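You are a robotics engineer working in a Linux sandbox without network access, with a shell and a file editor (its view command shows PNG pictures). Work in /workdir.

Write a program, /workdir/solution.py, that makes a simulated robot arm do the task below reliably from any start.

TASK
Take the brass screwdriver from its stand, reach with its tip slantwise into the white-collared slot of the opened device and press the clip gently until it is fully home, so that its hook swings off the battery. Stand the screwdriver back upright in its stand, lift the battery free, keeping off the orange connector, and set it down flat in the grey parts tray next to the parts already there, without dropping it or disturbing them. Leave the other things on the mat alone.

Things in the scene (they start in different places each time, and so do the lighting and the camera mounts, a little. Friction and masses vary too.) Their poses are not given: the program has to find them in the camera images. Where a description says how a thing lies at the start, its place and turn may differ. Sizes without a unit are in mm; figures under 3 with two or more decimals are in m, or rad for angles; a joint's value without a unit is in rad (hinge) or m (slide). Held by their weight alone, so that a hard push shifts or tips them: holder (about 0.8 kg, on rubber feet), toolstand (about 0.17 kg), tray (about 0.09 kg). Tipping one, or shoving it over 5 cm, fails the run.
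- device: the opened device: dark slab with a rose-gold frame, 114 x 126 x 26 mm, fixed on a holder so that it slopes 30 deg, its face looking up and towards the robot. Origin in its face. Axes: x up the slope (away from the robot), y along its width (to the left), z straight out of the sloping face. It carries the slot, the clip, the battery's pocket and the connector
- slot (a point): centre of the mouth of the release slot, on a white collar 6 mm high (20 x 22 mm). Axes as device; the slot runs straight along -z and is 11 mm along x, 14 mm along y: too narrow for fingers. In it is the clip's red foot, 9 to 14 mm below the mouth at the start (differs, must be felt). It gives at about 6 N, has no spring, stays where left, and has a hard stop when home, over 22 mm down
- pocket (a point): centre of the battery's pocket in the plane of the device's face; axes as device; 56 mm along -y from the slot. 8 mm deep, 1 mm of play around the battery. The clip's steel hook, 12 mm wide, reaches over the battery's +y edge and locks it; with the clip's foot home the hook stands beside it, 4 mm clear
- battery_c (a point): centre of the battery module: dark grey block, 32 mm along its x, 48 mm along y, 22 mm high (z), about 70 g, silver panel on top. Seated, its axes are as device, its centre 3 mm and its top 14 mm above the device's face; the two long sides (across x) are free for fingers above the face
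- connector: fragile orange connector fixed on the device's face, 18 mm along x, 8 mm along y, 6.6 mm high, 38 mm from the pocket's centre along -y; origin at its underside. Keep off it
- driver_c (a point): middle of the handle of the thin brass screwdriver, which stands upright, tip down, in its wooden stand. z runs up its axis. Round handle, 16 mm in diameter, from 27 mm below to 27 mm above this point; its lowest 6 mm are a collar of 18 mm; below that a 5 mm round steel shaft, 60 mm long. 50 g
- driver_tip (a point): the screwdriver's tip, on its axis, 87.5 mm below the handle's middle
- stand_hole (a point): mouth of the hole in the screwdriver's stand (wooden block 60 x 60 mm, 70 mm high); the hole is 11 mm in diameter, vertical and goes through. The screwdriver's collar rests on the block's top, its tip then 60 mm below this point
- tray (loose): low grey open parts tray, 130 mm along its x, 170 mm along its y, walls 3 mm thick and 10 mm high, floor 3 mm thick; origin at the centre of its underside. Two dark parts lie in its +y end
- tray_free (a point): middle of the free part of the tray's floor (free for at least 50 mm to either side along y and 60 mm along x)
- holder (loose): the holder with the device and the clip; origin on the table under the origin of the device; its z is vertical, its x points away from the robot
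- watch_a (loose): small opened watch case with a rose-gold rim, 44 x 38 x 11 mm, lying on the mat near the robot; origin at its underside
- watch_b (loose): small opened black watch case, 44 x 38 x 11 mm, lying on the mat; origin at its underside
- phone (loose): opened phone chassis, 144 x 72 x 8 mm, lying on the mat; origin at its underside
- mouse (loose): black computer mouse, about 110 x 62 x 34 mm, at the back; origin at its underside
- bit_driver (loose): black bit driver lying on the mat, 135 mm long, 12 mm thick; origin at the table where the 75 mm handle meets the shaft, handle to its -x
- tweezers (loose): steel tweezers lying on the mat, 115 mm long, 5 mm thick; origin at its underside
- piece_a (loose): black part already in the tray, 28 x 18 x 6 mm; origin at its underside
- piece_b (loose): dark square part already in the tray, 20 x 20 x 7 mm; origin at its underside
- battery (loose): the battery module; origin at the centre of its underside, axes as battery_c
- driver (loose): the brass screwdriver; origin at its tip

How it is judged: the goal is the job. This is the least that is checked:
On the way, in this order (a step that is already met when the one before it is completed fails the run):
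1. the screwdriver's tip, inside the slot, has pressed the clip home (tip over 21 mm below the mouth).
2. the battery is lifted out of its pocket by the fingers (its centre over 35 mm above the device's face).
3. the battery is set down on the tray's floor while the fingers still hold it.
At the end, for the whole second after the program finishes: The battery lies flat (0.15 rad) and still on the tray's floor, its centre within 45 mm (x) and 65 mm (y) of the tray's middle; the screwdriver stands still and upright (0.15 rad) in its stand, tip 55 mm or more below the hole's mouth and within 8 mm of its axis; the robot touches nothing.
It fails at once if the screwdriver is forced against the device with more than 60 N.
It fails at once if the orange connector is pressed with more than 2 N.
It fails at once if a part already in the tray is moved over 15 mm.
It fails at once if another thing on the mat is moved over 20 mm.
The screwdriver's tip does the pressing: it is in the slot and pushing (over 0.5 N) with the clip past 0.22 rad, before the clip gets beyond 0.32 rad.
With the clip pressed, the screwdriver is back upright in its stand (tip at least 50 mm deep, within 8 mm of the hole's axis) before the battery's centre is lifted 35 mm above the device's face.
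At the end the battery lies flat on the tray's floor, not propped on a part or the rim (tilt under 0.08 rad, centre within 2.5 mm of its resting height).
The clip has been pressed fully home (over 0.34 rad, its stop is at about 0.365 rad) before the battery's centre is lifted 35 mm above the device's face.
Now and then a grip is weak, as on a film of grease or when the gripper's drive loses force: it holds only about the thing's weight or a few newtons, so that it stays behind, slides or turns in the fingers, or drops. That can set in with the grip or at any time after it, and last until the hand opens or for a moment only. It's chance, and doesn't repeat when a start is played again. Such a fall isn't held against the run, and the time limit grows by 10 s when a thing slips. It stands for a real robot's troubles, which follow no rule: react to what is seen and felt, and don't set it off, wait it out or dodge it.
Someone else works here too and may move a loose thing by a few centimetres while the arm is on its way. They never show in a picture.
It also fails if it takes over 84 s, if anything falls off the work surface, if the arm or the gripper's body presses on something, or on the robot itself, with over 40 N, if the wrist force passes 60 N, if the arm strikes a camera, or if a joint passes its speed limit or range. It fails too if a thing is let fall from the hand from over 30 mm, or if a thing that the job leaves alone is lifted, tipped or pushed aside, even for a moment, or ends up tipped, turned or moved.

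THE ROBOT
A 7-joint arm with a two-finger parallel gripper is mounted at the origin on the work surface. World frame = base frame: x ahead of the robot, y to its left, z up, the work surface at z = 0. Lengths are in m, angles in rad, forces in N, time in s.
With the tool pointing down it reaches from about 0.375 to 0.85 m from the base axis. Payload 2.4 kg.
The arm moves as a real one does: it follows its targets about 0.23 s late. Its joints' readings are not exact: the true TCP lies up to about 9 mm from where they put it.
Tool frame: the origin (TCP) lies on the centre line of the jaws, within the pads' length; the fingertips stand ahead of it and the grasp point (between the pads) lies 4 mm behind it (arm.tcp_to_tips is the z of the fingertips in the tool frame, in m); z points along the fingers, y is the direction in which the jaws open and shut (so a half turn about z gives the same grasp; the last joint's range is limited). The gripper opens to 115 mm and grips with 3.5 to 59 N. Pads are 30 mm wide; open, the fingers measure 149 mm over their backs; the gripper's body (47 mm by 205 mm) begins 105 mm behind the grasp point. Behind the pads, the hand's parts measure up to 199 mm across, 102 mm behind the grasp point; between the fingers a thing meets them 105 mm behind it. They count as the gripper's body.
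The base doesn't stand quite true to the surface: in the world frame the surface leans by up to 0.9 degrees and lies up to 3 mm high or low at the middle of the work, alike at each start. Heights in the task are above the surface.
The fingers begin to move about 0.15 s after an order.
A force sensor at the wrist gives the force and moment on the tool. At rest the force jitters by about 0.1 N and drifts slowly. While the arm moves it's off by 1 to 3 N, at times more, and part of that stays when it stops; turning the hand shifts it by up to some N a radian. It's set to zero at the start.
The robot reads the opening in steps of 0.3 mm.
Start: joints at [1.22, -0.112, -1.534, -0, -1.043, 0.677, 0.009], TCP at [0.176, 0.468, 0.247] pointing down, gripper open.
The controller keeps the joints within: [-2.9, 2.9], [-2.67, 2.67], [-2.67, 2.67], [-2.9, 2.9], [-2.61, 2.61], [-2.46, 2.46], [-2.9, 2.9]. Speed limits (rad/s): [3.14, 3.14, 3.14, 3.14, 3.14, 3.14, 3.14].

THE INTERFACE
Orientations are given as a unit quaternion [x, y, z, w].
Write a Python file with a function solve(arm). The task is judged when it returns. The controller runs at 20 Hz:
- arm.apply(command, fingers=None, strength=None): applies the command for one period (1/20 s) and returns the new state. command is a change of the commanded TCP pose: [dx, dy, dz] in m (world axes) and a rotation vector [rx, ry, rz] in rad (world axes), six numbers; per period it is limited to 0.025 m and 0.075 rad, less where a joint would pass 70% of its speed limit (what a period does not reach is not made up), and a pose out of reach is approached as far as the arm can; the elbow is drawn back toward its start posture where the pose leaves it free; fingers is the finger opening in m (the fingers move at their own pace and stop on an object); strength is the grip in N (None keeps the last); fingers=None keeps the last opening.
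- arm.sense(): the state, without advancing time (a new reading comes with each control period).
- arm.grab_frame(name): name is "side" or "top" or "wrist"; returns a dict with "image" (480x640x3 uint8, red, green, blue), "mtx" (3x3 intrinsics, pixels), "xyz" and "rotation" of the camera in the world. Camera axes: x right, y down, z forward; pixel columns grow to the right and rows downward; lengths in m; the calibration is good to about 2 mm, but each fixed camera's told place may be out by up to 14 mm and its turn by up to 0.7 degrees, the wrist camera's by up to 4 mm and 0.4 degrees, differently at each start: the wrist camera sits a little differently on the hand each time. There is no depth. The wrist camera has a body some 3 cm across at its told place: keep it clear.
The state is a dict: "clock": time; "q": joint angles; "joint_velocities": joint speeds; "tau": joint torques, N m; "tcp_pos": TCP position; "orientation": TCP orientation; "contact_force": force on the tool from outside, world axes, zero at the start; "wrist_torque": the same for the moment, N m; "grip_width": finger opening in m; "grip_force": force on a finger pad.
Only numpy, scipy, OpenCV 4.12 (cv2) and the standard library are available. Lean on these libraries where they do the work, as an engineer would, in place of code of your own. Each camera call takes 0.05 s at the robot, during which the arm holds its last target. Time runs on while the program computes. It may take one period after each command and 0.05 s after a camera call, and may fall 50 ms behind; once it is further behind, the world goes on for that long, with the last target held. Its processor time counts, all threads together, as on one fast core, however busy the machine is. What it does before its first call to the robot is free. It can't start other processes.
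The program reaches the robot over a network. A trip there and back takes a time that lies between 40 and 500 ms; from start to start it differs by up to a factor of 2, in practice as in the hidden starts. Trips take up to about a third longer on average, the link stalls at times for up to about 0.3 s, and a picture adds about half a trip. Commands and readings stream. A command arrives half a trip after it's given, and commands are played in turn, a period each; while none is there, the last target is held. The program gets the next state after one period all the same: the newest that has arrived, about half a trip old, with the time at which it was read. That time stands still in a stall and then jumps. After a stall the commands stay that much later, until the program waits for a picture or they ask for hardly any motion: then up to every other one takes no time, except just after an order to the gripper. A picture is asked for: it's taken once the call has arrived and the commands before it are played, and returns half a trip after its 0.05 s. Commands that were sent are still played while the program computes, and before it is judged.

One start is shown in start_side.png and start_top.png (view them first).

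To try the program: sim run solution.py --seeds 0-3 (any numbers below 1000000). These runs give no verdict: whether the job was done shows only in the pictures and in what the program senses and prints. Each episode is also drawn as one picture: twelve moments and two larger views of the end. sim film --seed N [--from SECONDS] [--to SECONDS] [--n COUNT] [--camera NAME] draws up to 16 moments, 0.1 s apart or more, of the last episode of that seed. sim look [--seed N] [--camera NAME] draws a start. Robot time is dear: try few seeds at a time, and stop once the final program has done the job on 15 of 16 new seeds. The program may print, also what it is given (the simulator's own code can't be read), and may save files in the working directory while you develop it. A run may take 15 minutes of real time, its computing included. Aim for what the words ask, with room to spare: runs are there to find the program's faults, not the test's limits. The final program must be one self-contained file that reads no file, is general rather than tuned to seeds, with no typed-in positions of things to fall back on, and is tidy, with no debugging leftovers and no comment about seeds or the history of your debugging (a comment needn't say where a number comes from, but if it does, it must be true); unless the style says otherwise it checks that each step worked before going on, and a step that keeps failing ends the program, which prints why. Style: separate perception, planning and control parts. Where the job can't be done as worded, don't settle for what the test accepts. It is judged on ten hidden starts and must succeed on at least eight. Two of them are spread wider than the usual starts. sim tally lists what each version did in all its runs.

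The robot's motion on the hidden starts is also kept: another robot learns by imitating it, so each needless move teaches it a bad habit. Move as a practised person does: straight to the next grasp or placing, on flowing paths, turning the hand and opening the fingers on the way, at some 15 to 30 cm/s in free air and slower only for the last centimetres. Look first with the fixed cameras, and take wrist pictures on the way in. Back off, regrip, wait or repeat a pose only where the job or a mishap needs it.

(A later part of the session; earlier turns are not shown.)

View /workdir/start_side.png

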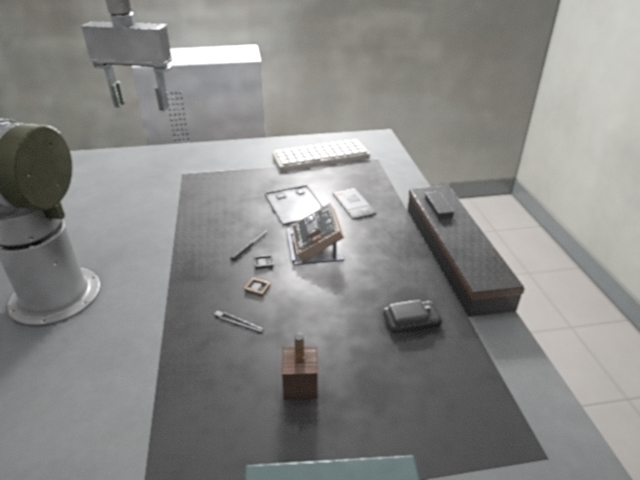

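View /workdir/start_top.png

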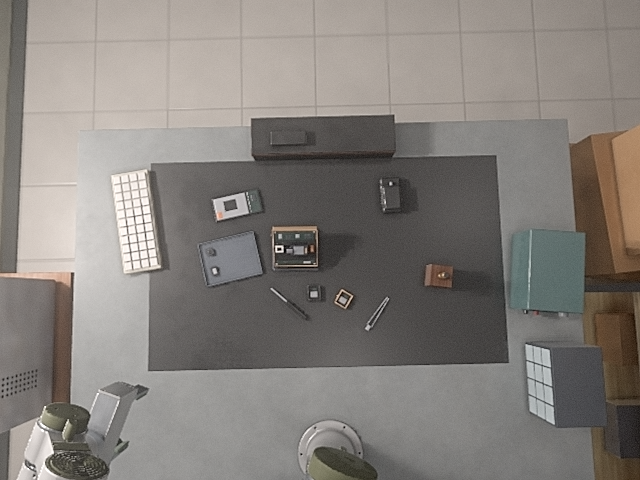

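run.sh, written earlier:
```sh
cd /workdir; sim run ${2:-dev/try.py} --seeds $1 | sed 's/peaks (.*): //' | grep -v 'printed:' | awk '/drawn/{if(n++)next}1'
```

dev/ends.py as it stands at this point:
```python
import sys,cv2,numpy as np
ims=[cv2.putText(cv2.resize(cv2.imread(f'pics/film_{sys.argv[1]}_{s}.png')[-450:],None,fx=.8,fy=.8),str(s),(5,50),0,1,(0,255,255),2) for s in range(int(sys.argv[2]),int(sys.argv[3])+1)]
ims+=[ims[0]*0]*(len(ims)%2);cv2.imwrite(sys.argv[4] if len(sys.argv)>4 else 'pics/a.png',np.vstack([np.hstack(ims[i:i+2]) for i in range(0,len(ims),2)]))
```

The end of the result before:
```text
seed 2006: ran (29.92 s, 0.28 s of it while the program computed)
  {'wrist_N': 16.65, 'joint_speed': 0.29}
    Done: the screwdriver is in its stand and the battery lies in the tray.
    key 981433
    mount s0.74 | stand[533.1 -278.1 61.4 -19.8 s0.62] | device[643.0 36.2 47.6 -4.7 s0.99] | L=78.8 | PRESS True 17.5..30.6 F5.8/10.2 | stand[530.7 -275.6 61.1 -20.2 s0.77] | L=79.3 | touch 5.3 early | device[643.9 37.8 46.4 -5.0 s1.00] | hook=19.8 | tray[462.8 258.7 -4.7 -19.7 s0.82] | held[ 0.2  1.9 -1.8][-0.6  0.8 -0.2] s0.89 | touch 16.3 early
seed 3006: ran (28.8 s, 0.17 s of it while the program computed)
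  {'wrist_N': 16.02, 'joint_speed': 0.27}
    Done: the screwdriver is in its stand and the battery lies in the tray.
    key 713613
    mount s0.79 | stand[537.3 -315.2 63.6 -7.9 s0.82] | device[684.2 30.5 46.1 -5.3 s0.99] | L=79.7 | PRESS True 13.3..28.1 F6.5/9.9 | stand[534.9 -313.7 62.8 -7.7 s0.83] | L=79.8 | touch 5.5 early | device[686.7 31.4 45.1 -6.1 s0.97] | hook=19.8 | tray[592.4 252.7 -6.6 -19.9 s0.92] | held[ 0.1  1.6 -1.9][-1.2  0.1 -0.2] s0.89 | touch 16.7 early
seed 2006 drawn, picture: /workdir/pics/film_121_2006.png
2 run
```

```bash
cd /workdir && sh dev/run.sh 4000-4007 solution.py | tee /tmp/r1.txt
```

```text
seed 4000: ran (25.77 s, 0.36 s of it while the program computed)
  {'wrist_N': 13.36, 'joint_speed': 0.37}
    Done: the screwdriver is in its stand and the battery lies in the tray.
seed 4001: ran (27.12 s, 0.14 s of it while the program computed)
  {'wrist_N': 13.24, 'joint_speed': 0.35}
    Done: the screwdriver is in its stand and the battery lies in the tray.
seed 4002: ran (28.26 s, 0.23 s of it while the program computed)
  {'wrist_N': 11.98, 'joint_speed': 0.31}
    Done: the screwdriver is in its stand and the battery lies in the tray.
seed 4003: ran (28.25 s, 0.23 s of it while the program computed)
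  {'wrist_N': 16.06, 'joint_speed': 0.32}
    Done: the screwdriver is in its stand and the battery lies in the tray.
seed 4004: ran (28.93 s, 0.28 s of it while the program computed)
  {'wrist_N': 16.3, 'joint_speed': 0.29}
    Done: the screwdriver is in its stand and the battery lies in the tray.
seed 4005: ran (32.03 s, 0.31 s of it while the program computed)
  {'wrist_N': 14.71, 'joint_speed': 0.32}
    22.0 s: the battery has slipped out of the fingers
    Done: the screwdriver is in its stand and the battery lies in the tray.
seed 4006: ran (26.37 s, 0.22 s of it while the program computed)
  {'wrist_N': 13.47, 'joint_speed': 0.29}
    Done: the screwdriver is in its stand and the battery lies in the tray.
seed 4007: ran (28.53 s, 0.26 s of it while the program computed)
  {'wrist_N': 16.12, 'joint_speed': 0.33}
    Done: the screwdriver is in its stand and the battery lies in the tray.
seed 4000 drawn, picture: /workdir/pics/film_129_4000.png
8 run
```

```bash
cd /workdir && sh dev/run.sh 4008-4015 solution.py | tee /tmp/r2.txt; sim tally | tail -4
n=$(grep -o 'film_[0-9]*' /tmp/r2.txt | cut -d_ -f2); python3 dev/ends.py 129 4000 4007 pics/e1.png; python3 dev/ends.py $n 4008 4015 pics/e2.png
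for s in $(seq 4000 4015); do sim film --seed $s --n 2 --camera top; done > /tmp/fl.txt
python3 - <<'E'
import cv2,numpy as np
fs=[l.split()[-1] for l in open('/tmp/fl.txt') if 'picture' in l]
t=[]
for f in fs:
    im=cv2.imread(f).astype(np.float32);a,b=im[:,:600],im[:,600:]
    g=np.median(a[150:330,140:460])/np.median(b[150:330,140:460])
    d=np.clip(128+2.5*(b*g-a),0,255).astype(np.uint8)[135:335,140:460]
    d=cv2.resize(d,None,fx=1.5,fy=1.5,interpolation=cv2.INTER_CUBIC);cv2.putText(d,f[-8:-4],(3,20),0,.7,(0,255,255),2);t.append(d)
cv2.imwrite('pics/a.png',np.vstack([np.hstack(t[i:i+4]) for i in range(0,len(t),4)]))
E
```

View /workdir/pics/e1.png

View /workdir/pics/e2.png

View /workdir/pics/a.png

```text
seed 4008: ran (30.51 s, 0.38 s of it while the program computed)
  {'wrist_N': 18.42, 'joint_speed': 0.34}
    Done: the screwdriver is in its stand and the battery lies in the tray.
seed 4009: ran (25.57 s, 0.26 s of it while the program computed)
  {'wrist_N': 12.4, 'joint_speed': 0.35}
    Done: the screwdriver is in its stand and the battery lies in the tray.
seed 4010: ran (27.37 s, 0.31 s of it while the program computed)
  {'wrist_N': 14.87, 'joint_speed': 0.29}
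    Done: the screwdriver is in its stand and the battery lies in the tray.
seed 4011: ran (26.82 s, 0.21 s of it while the program computed)
  {'wrist_N': 17.14, 'joint_speed': 0.38}
    Done: the screwdriver is in its stand and the battery lies in the tray.
seed 4012: ran (27.86 s, 0.23 s of it while the program computed)
  {'wrist_N': 16.84, 'joint_speed': 0.38}
    Done: the screwdriver is in its stand and the battery lies in the tray.
seed 4013: ran (27.29 s, 0.36 s of it while the program computed)
  {'wrist_N': 17.5, 'joint_speed': 0.3}
    Done: the screwdriver is in its stand and the battery lies in the tray.
seed 4014: ran (25.49 s, 0.17 s of it while the program computed)
  {'wrist_N': 13.51, 'joint_speed': 0.26}
    Done: the screwdriver is in its stand and the battery lies in the tray.
seed 4015: ran (28.26 s, 0.26 s of it while the program computed)
  {'wrist_N': 14.17, 'joint_speed': 0.28}
    Done: the screwdriver is in its stand and the battery lies in the tray.
seed 4008 drawn, picture: /workdir/pics/film_137_4008.png
8 run
version 20, solution.py: 8 runs, on seeds 3000-3007; peak wrist force 48 N, highest fall 106 mm, largest shift of a thing to be left alone 0 mm
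version 21, dev/first.py: 1 runs, on seeds 3006; peak wrist force 2 N, highest fall 0 mm, largest shift of a thing to be left alone 0 mm
version 22, dev/try.py: 2 runs, on seeds 2006,3006; peak wrist force 17 N, highest fall 0 mm, largest shift of a thing to be left alone 0 mm
version 23, solution.py as it stands: 16 runs, on seeds 4000-4015; peak wrist force 18 N, highest fall 1 mm, largest shift of a thing to be left alone 0 mm
```

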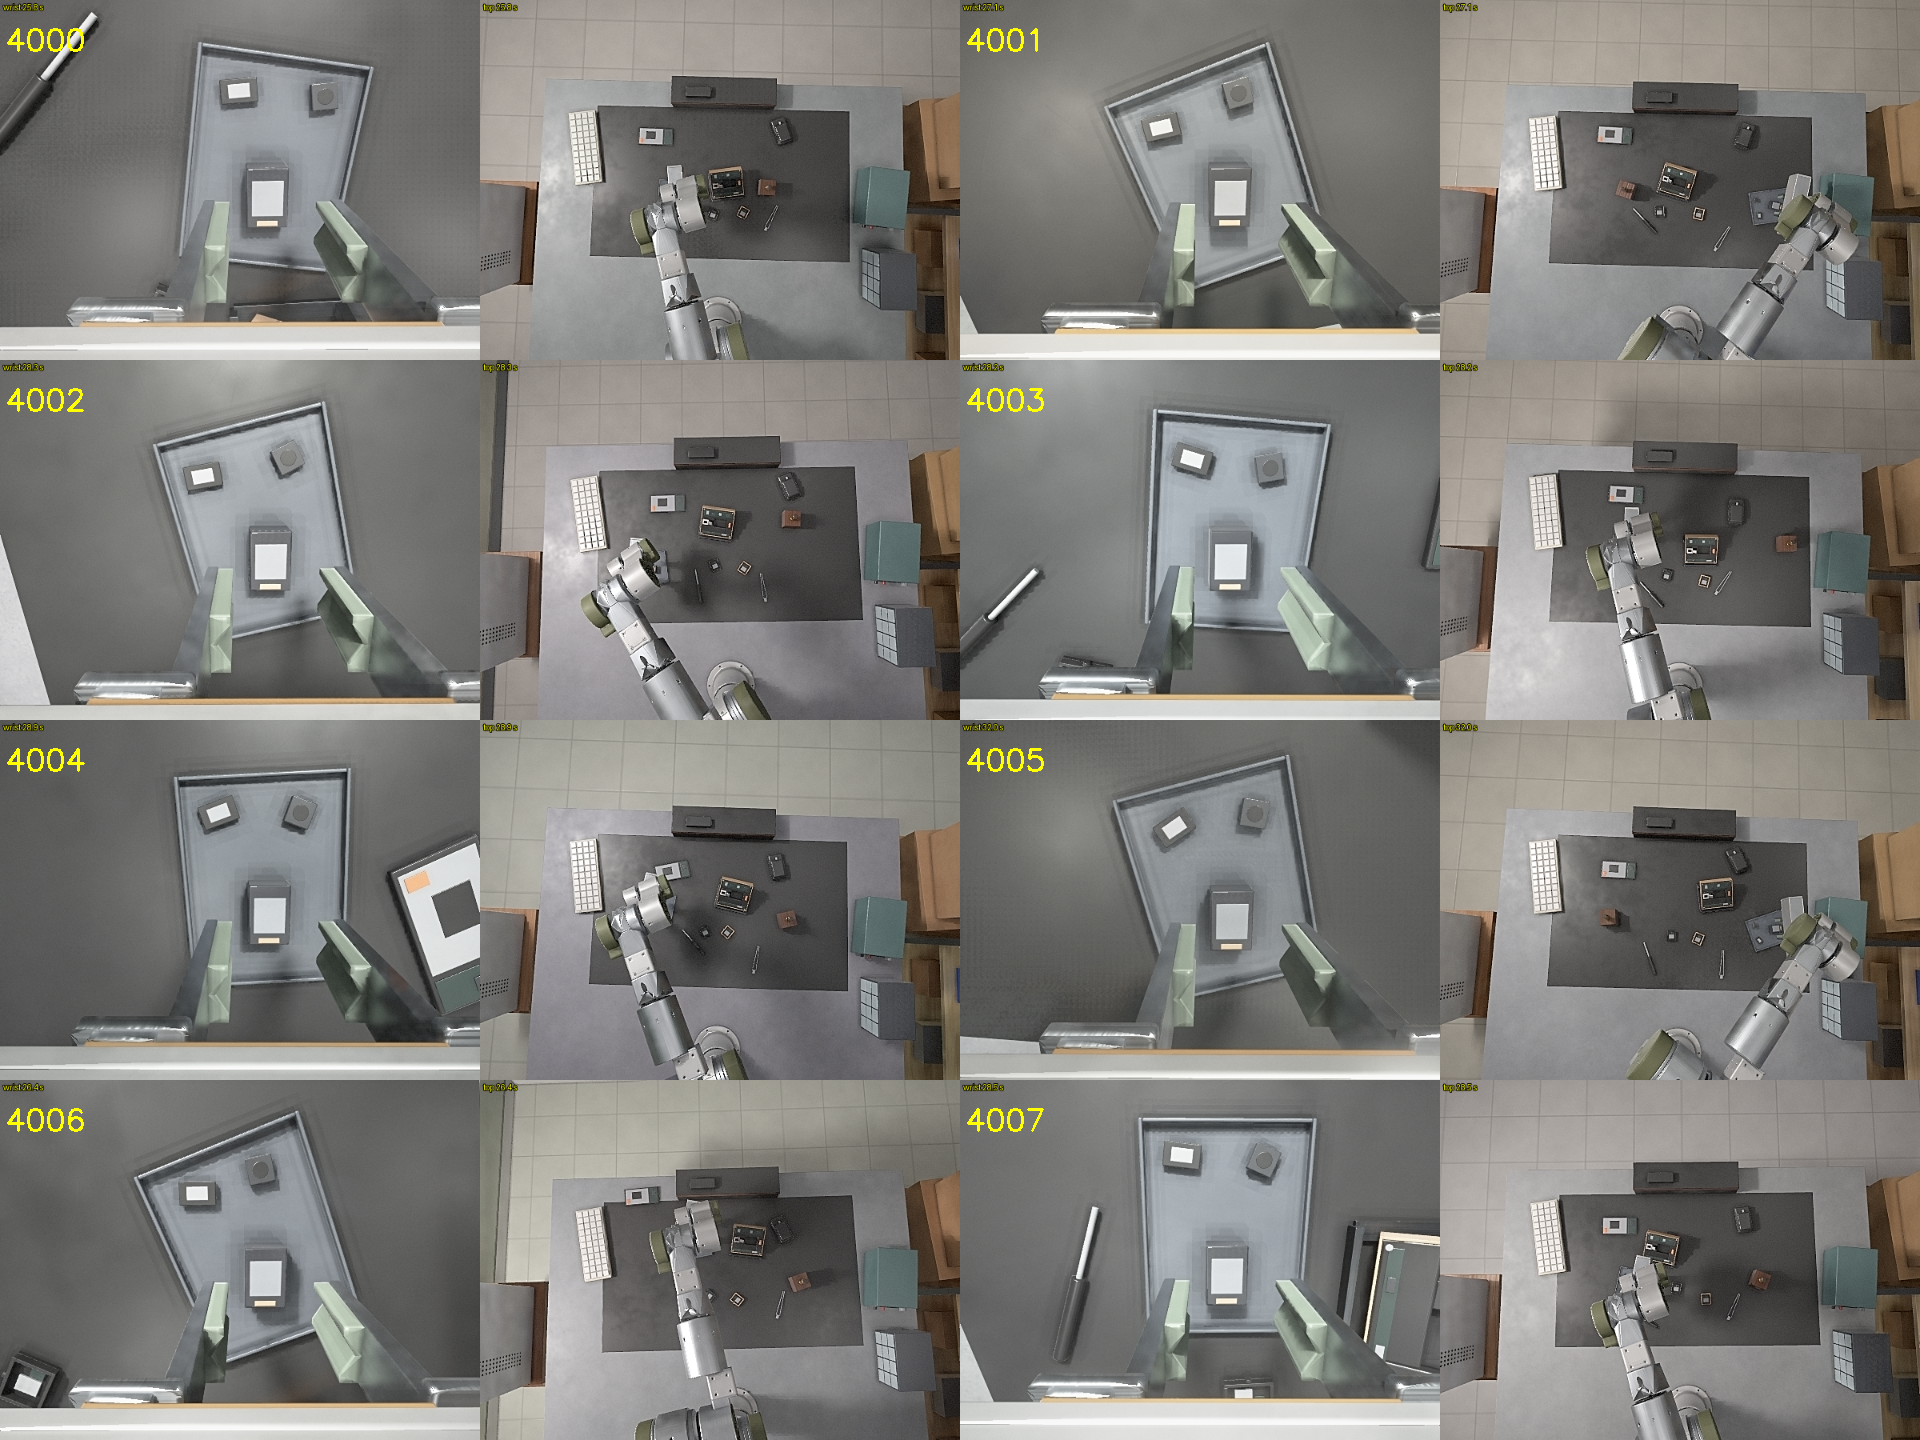

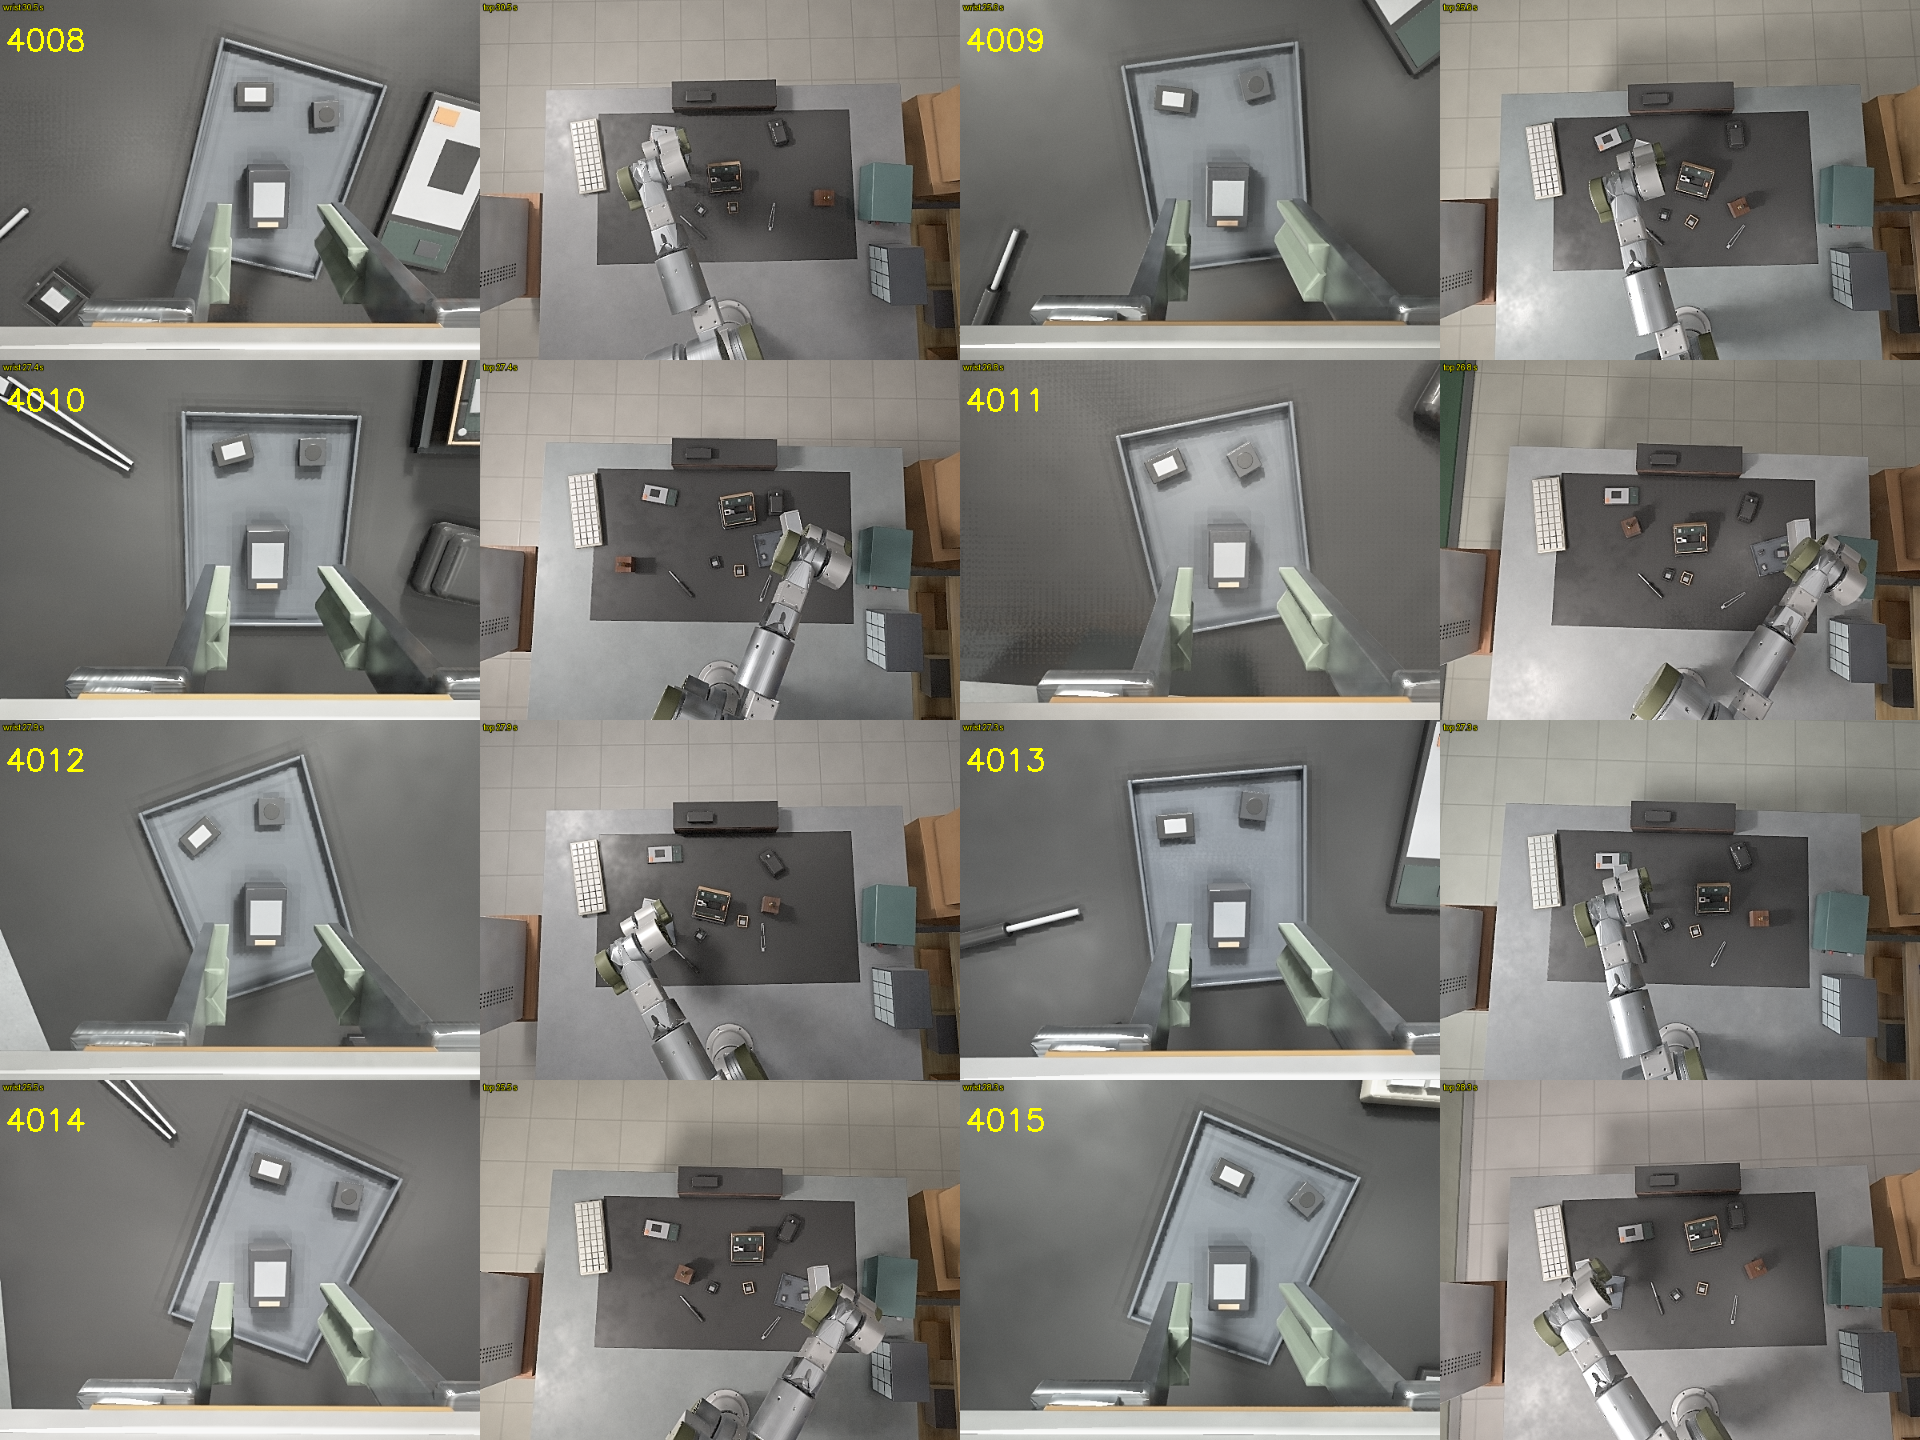

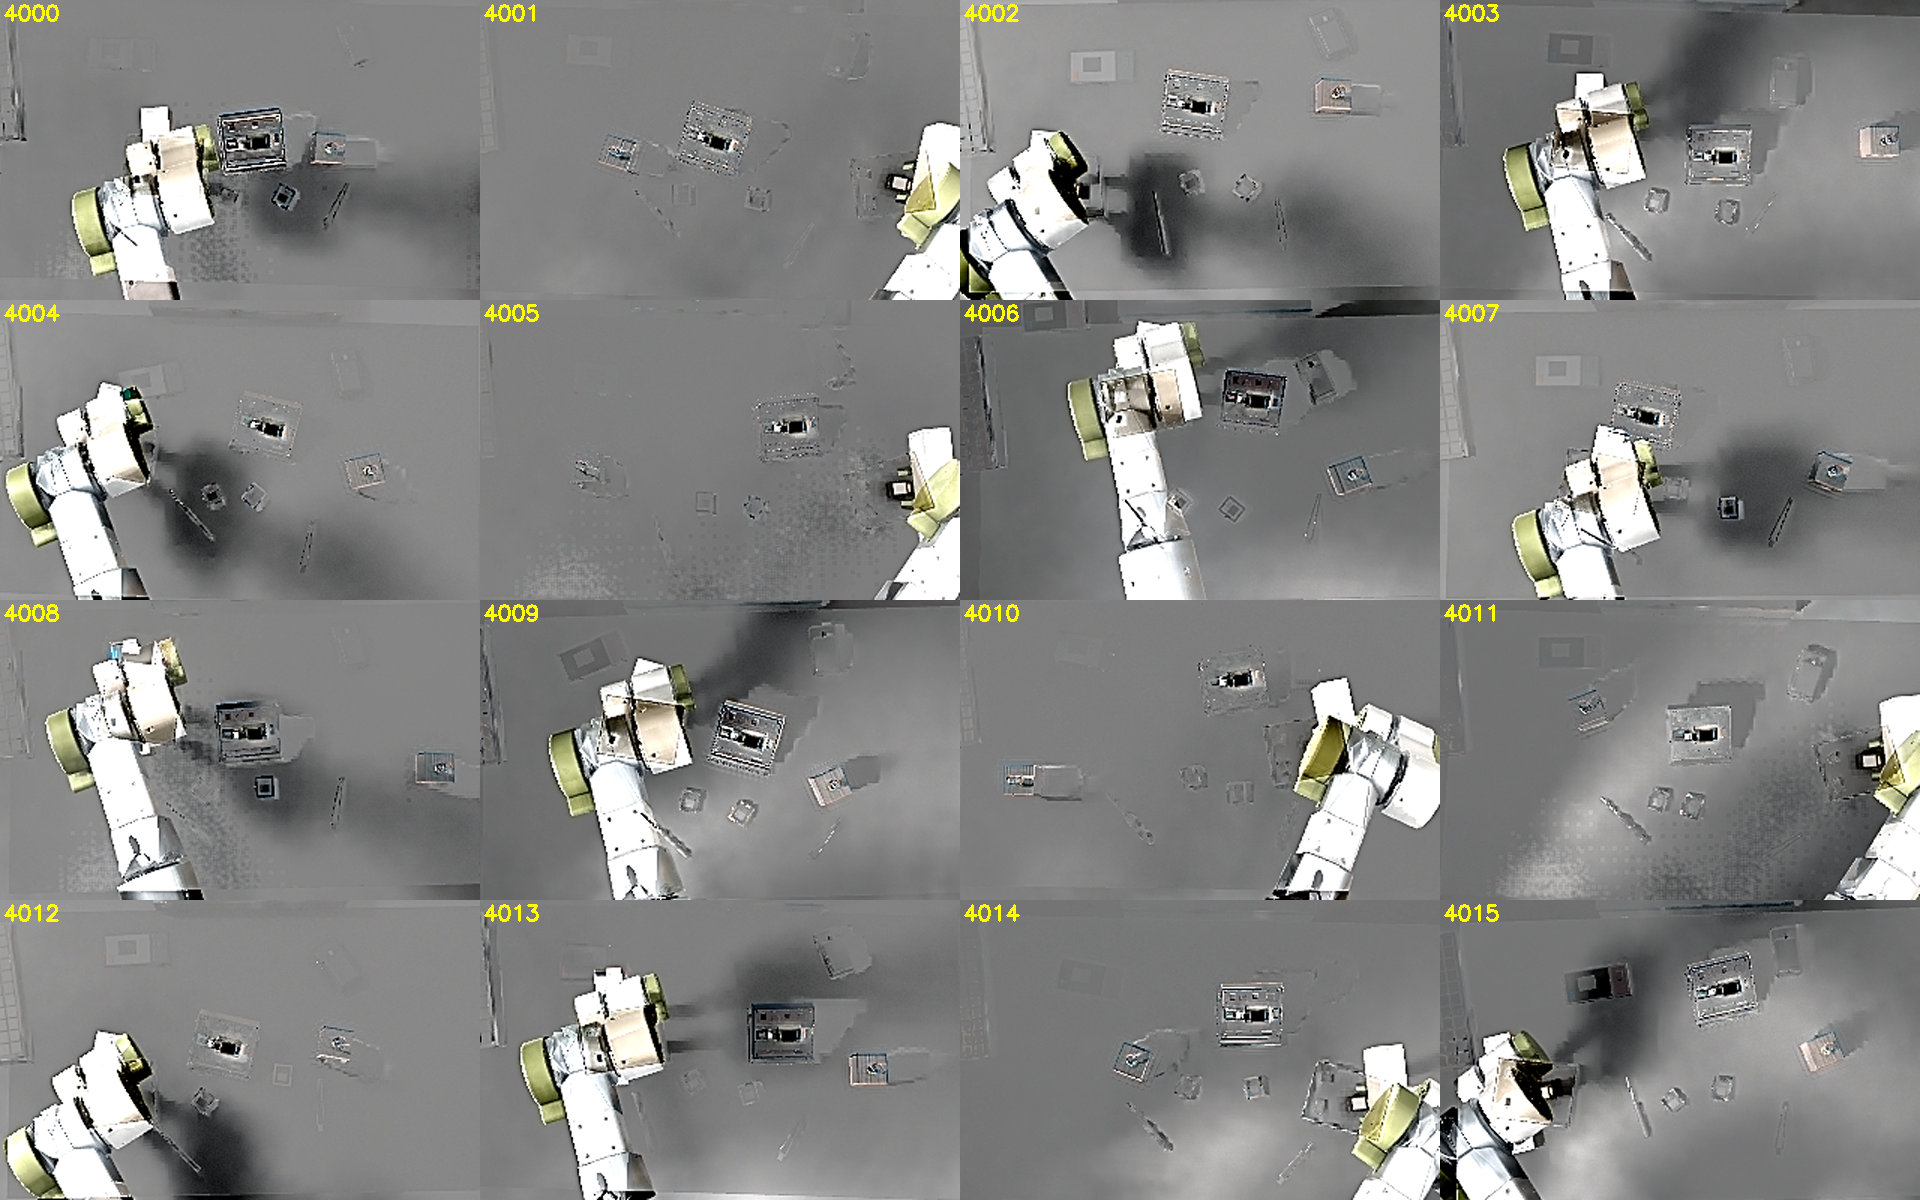

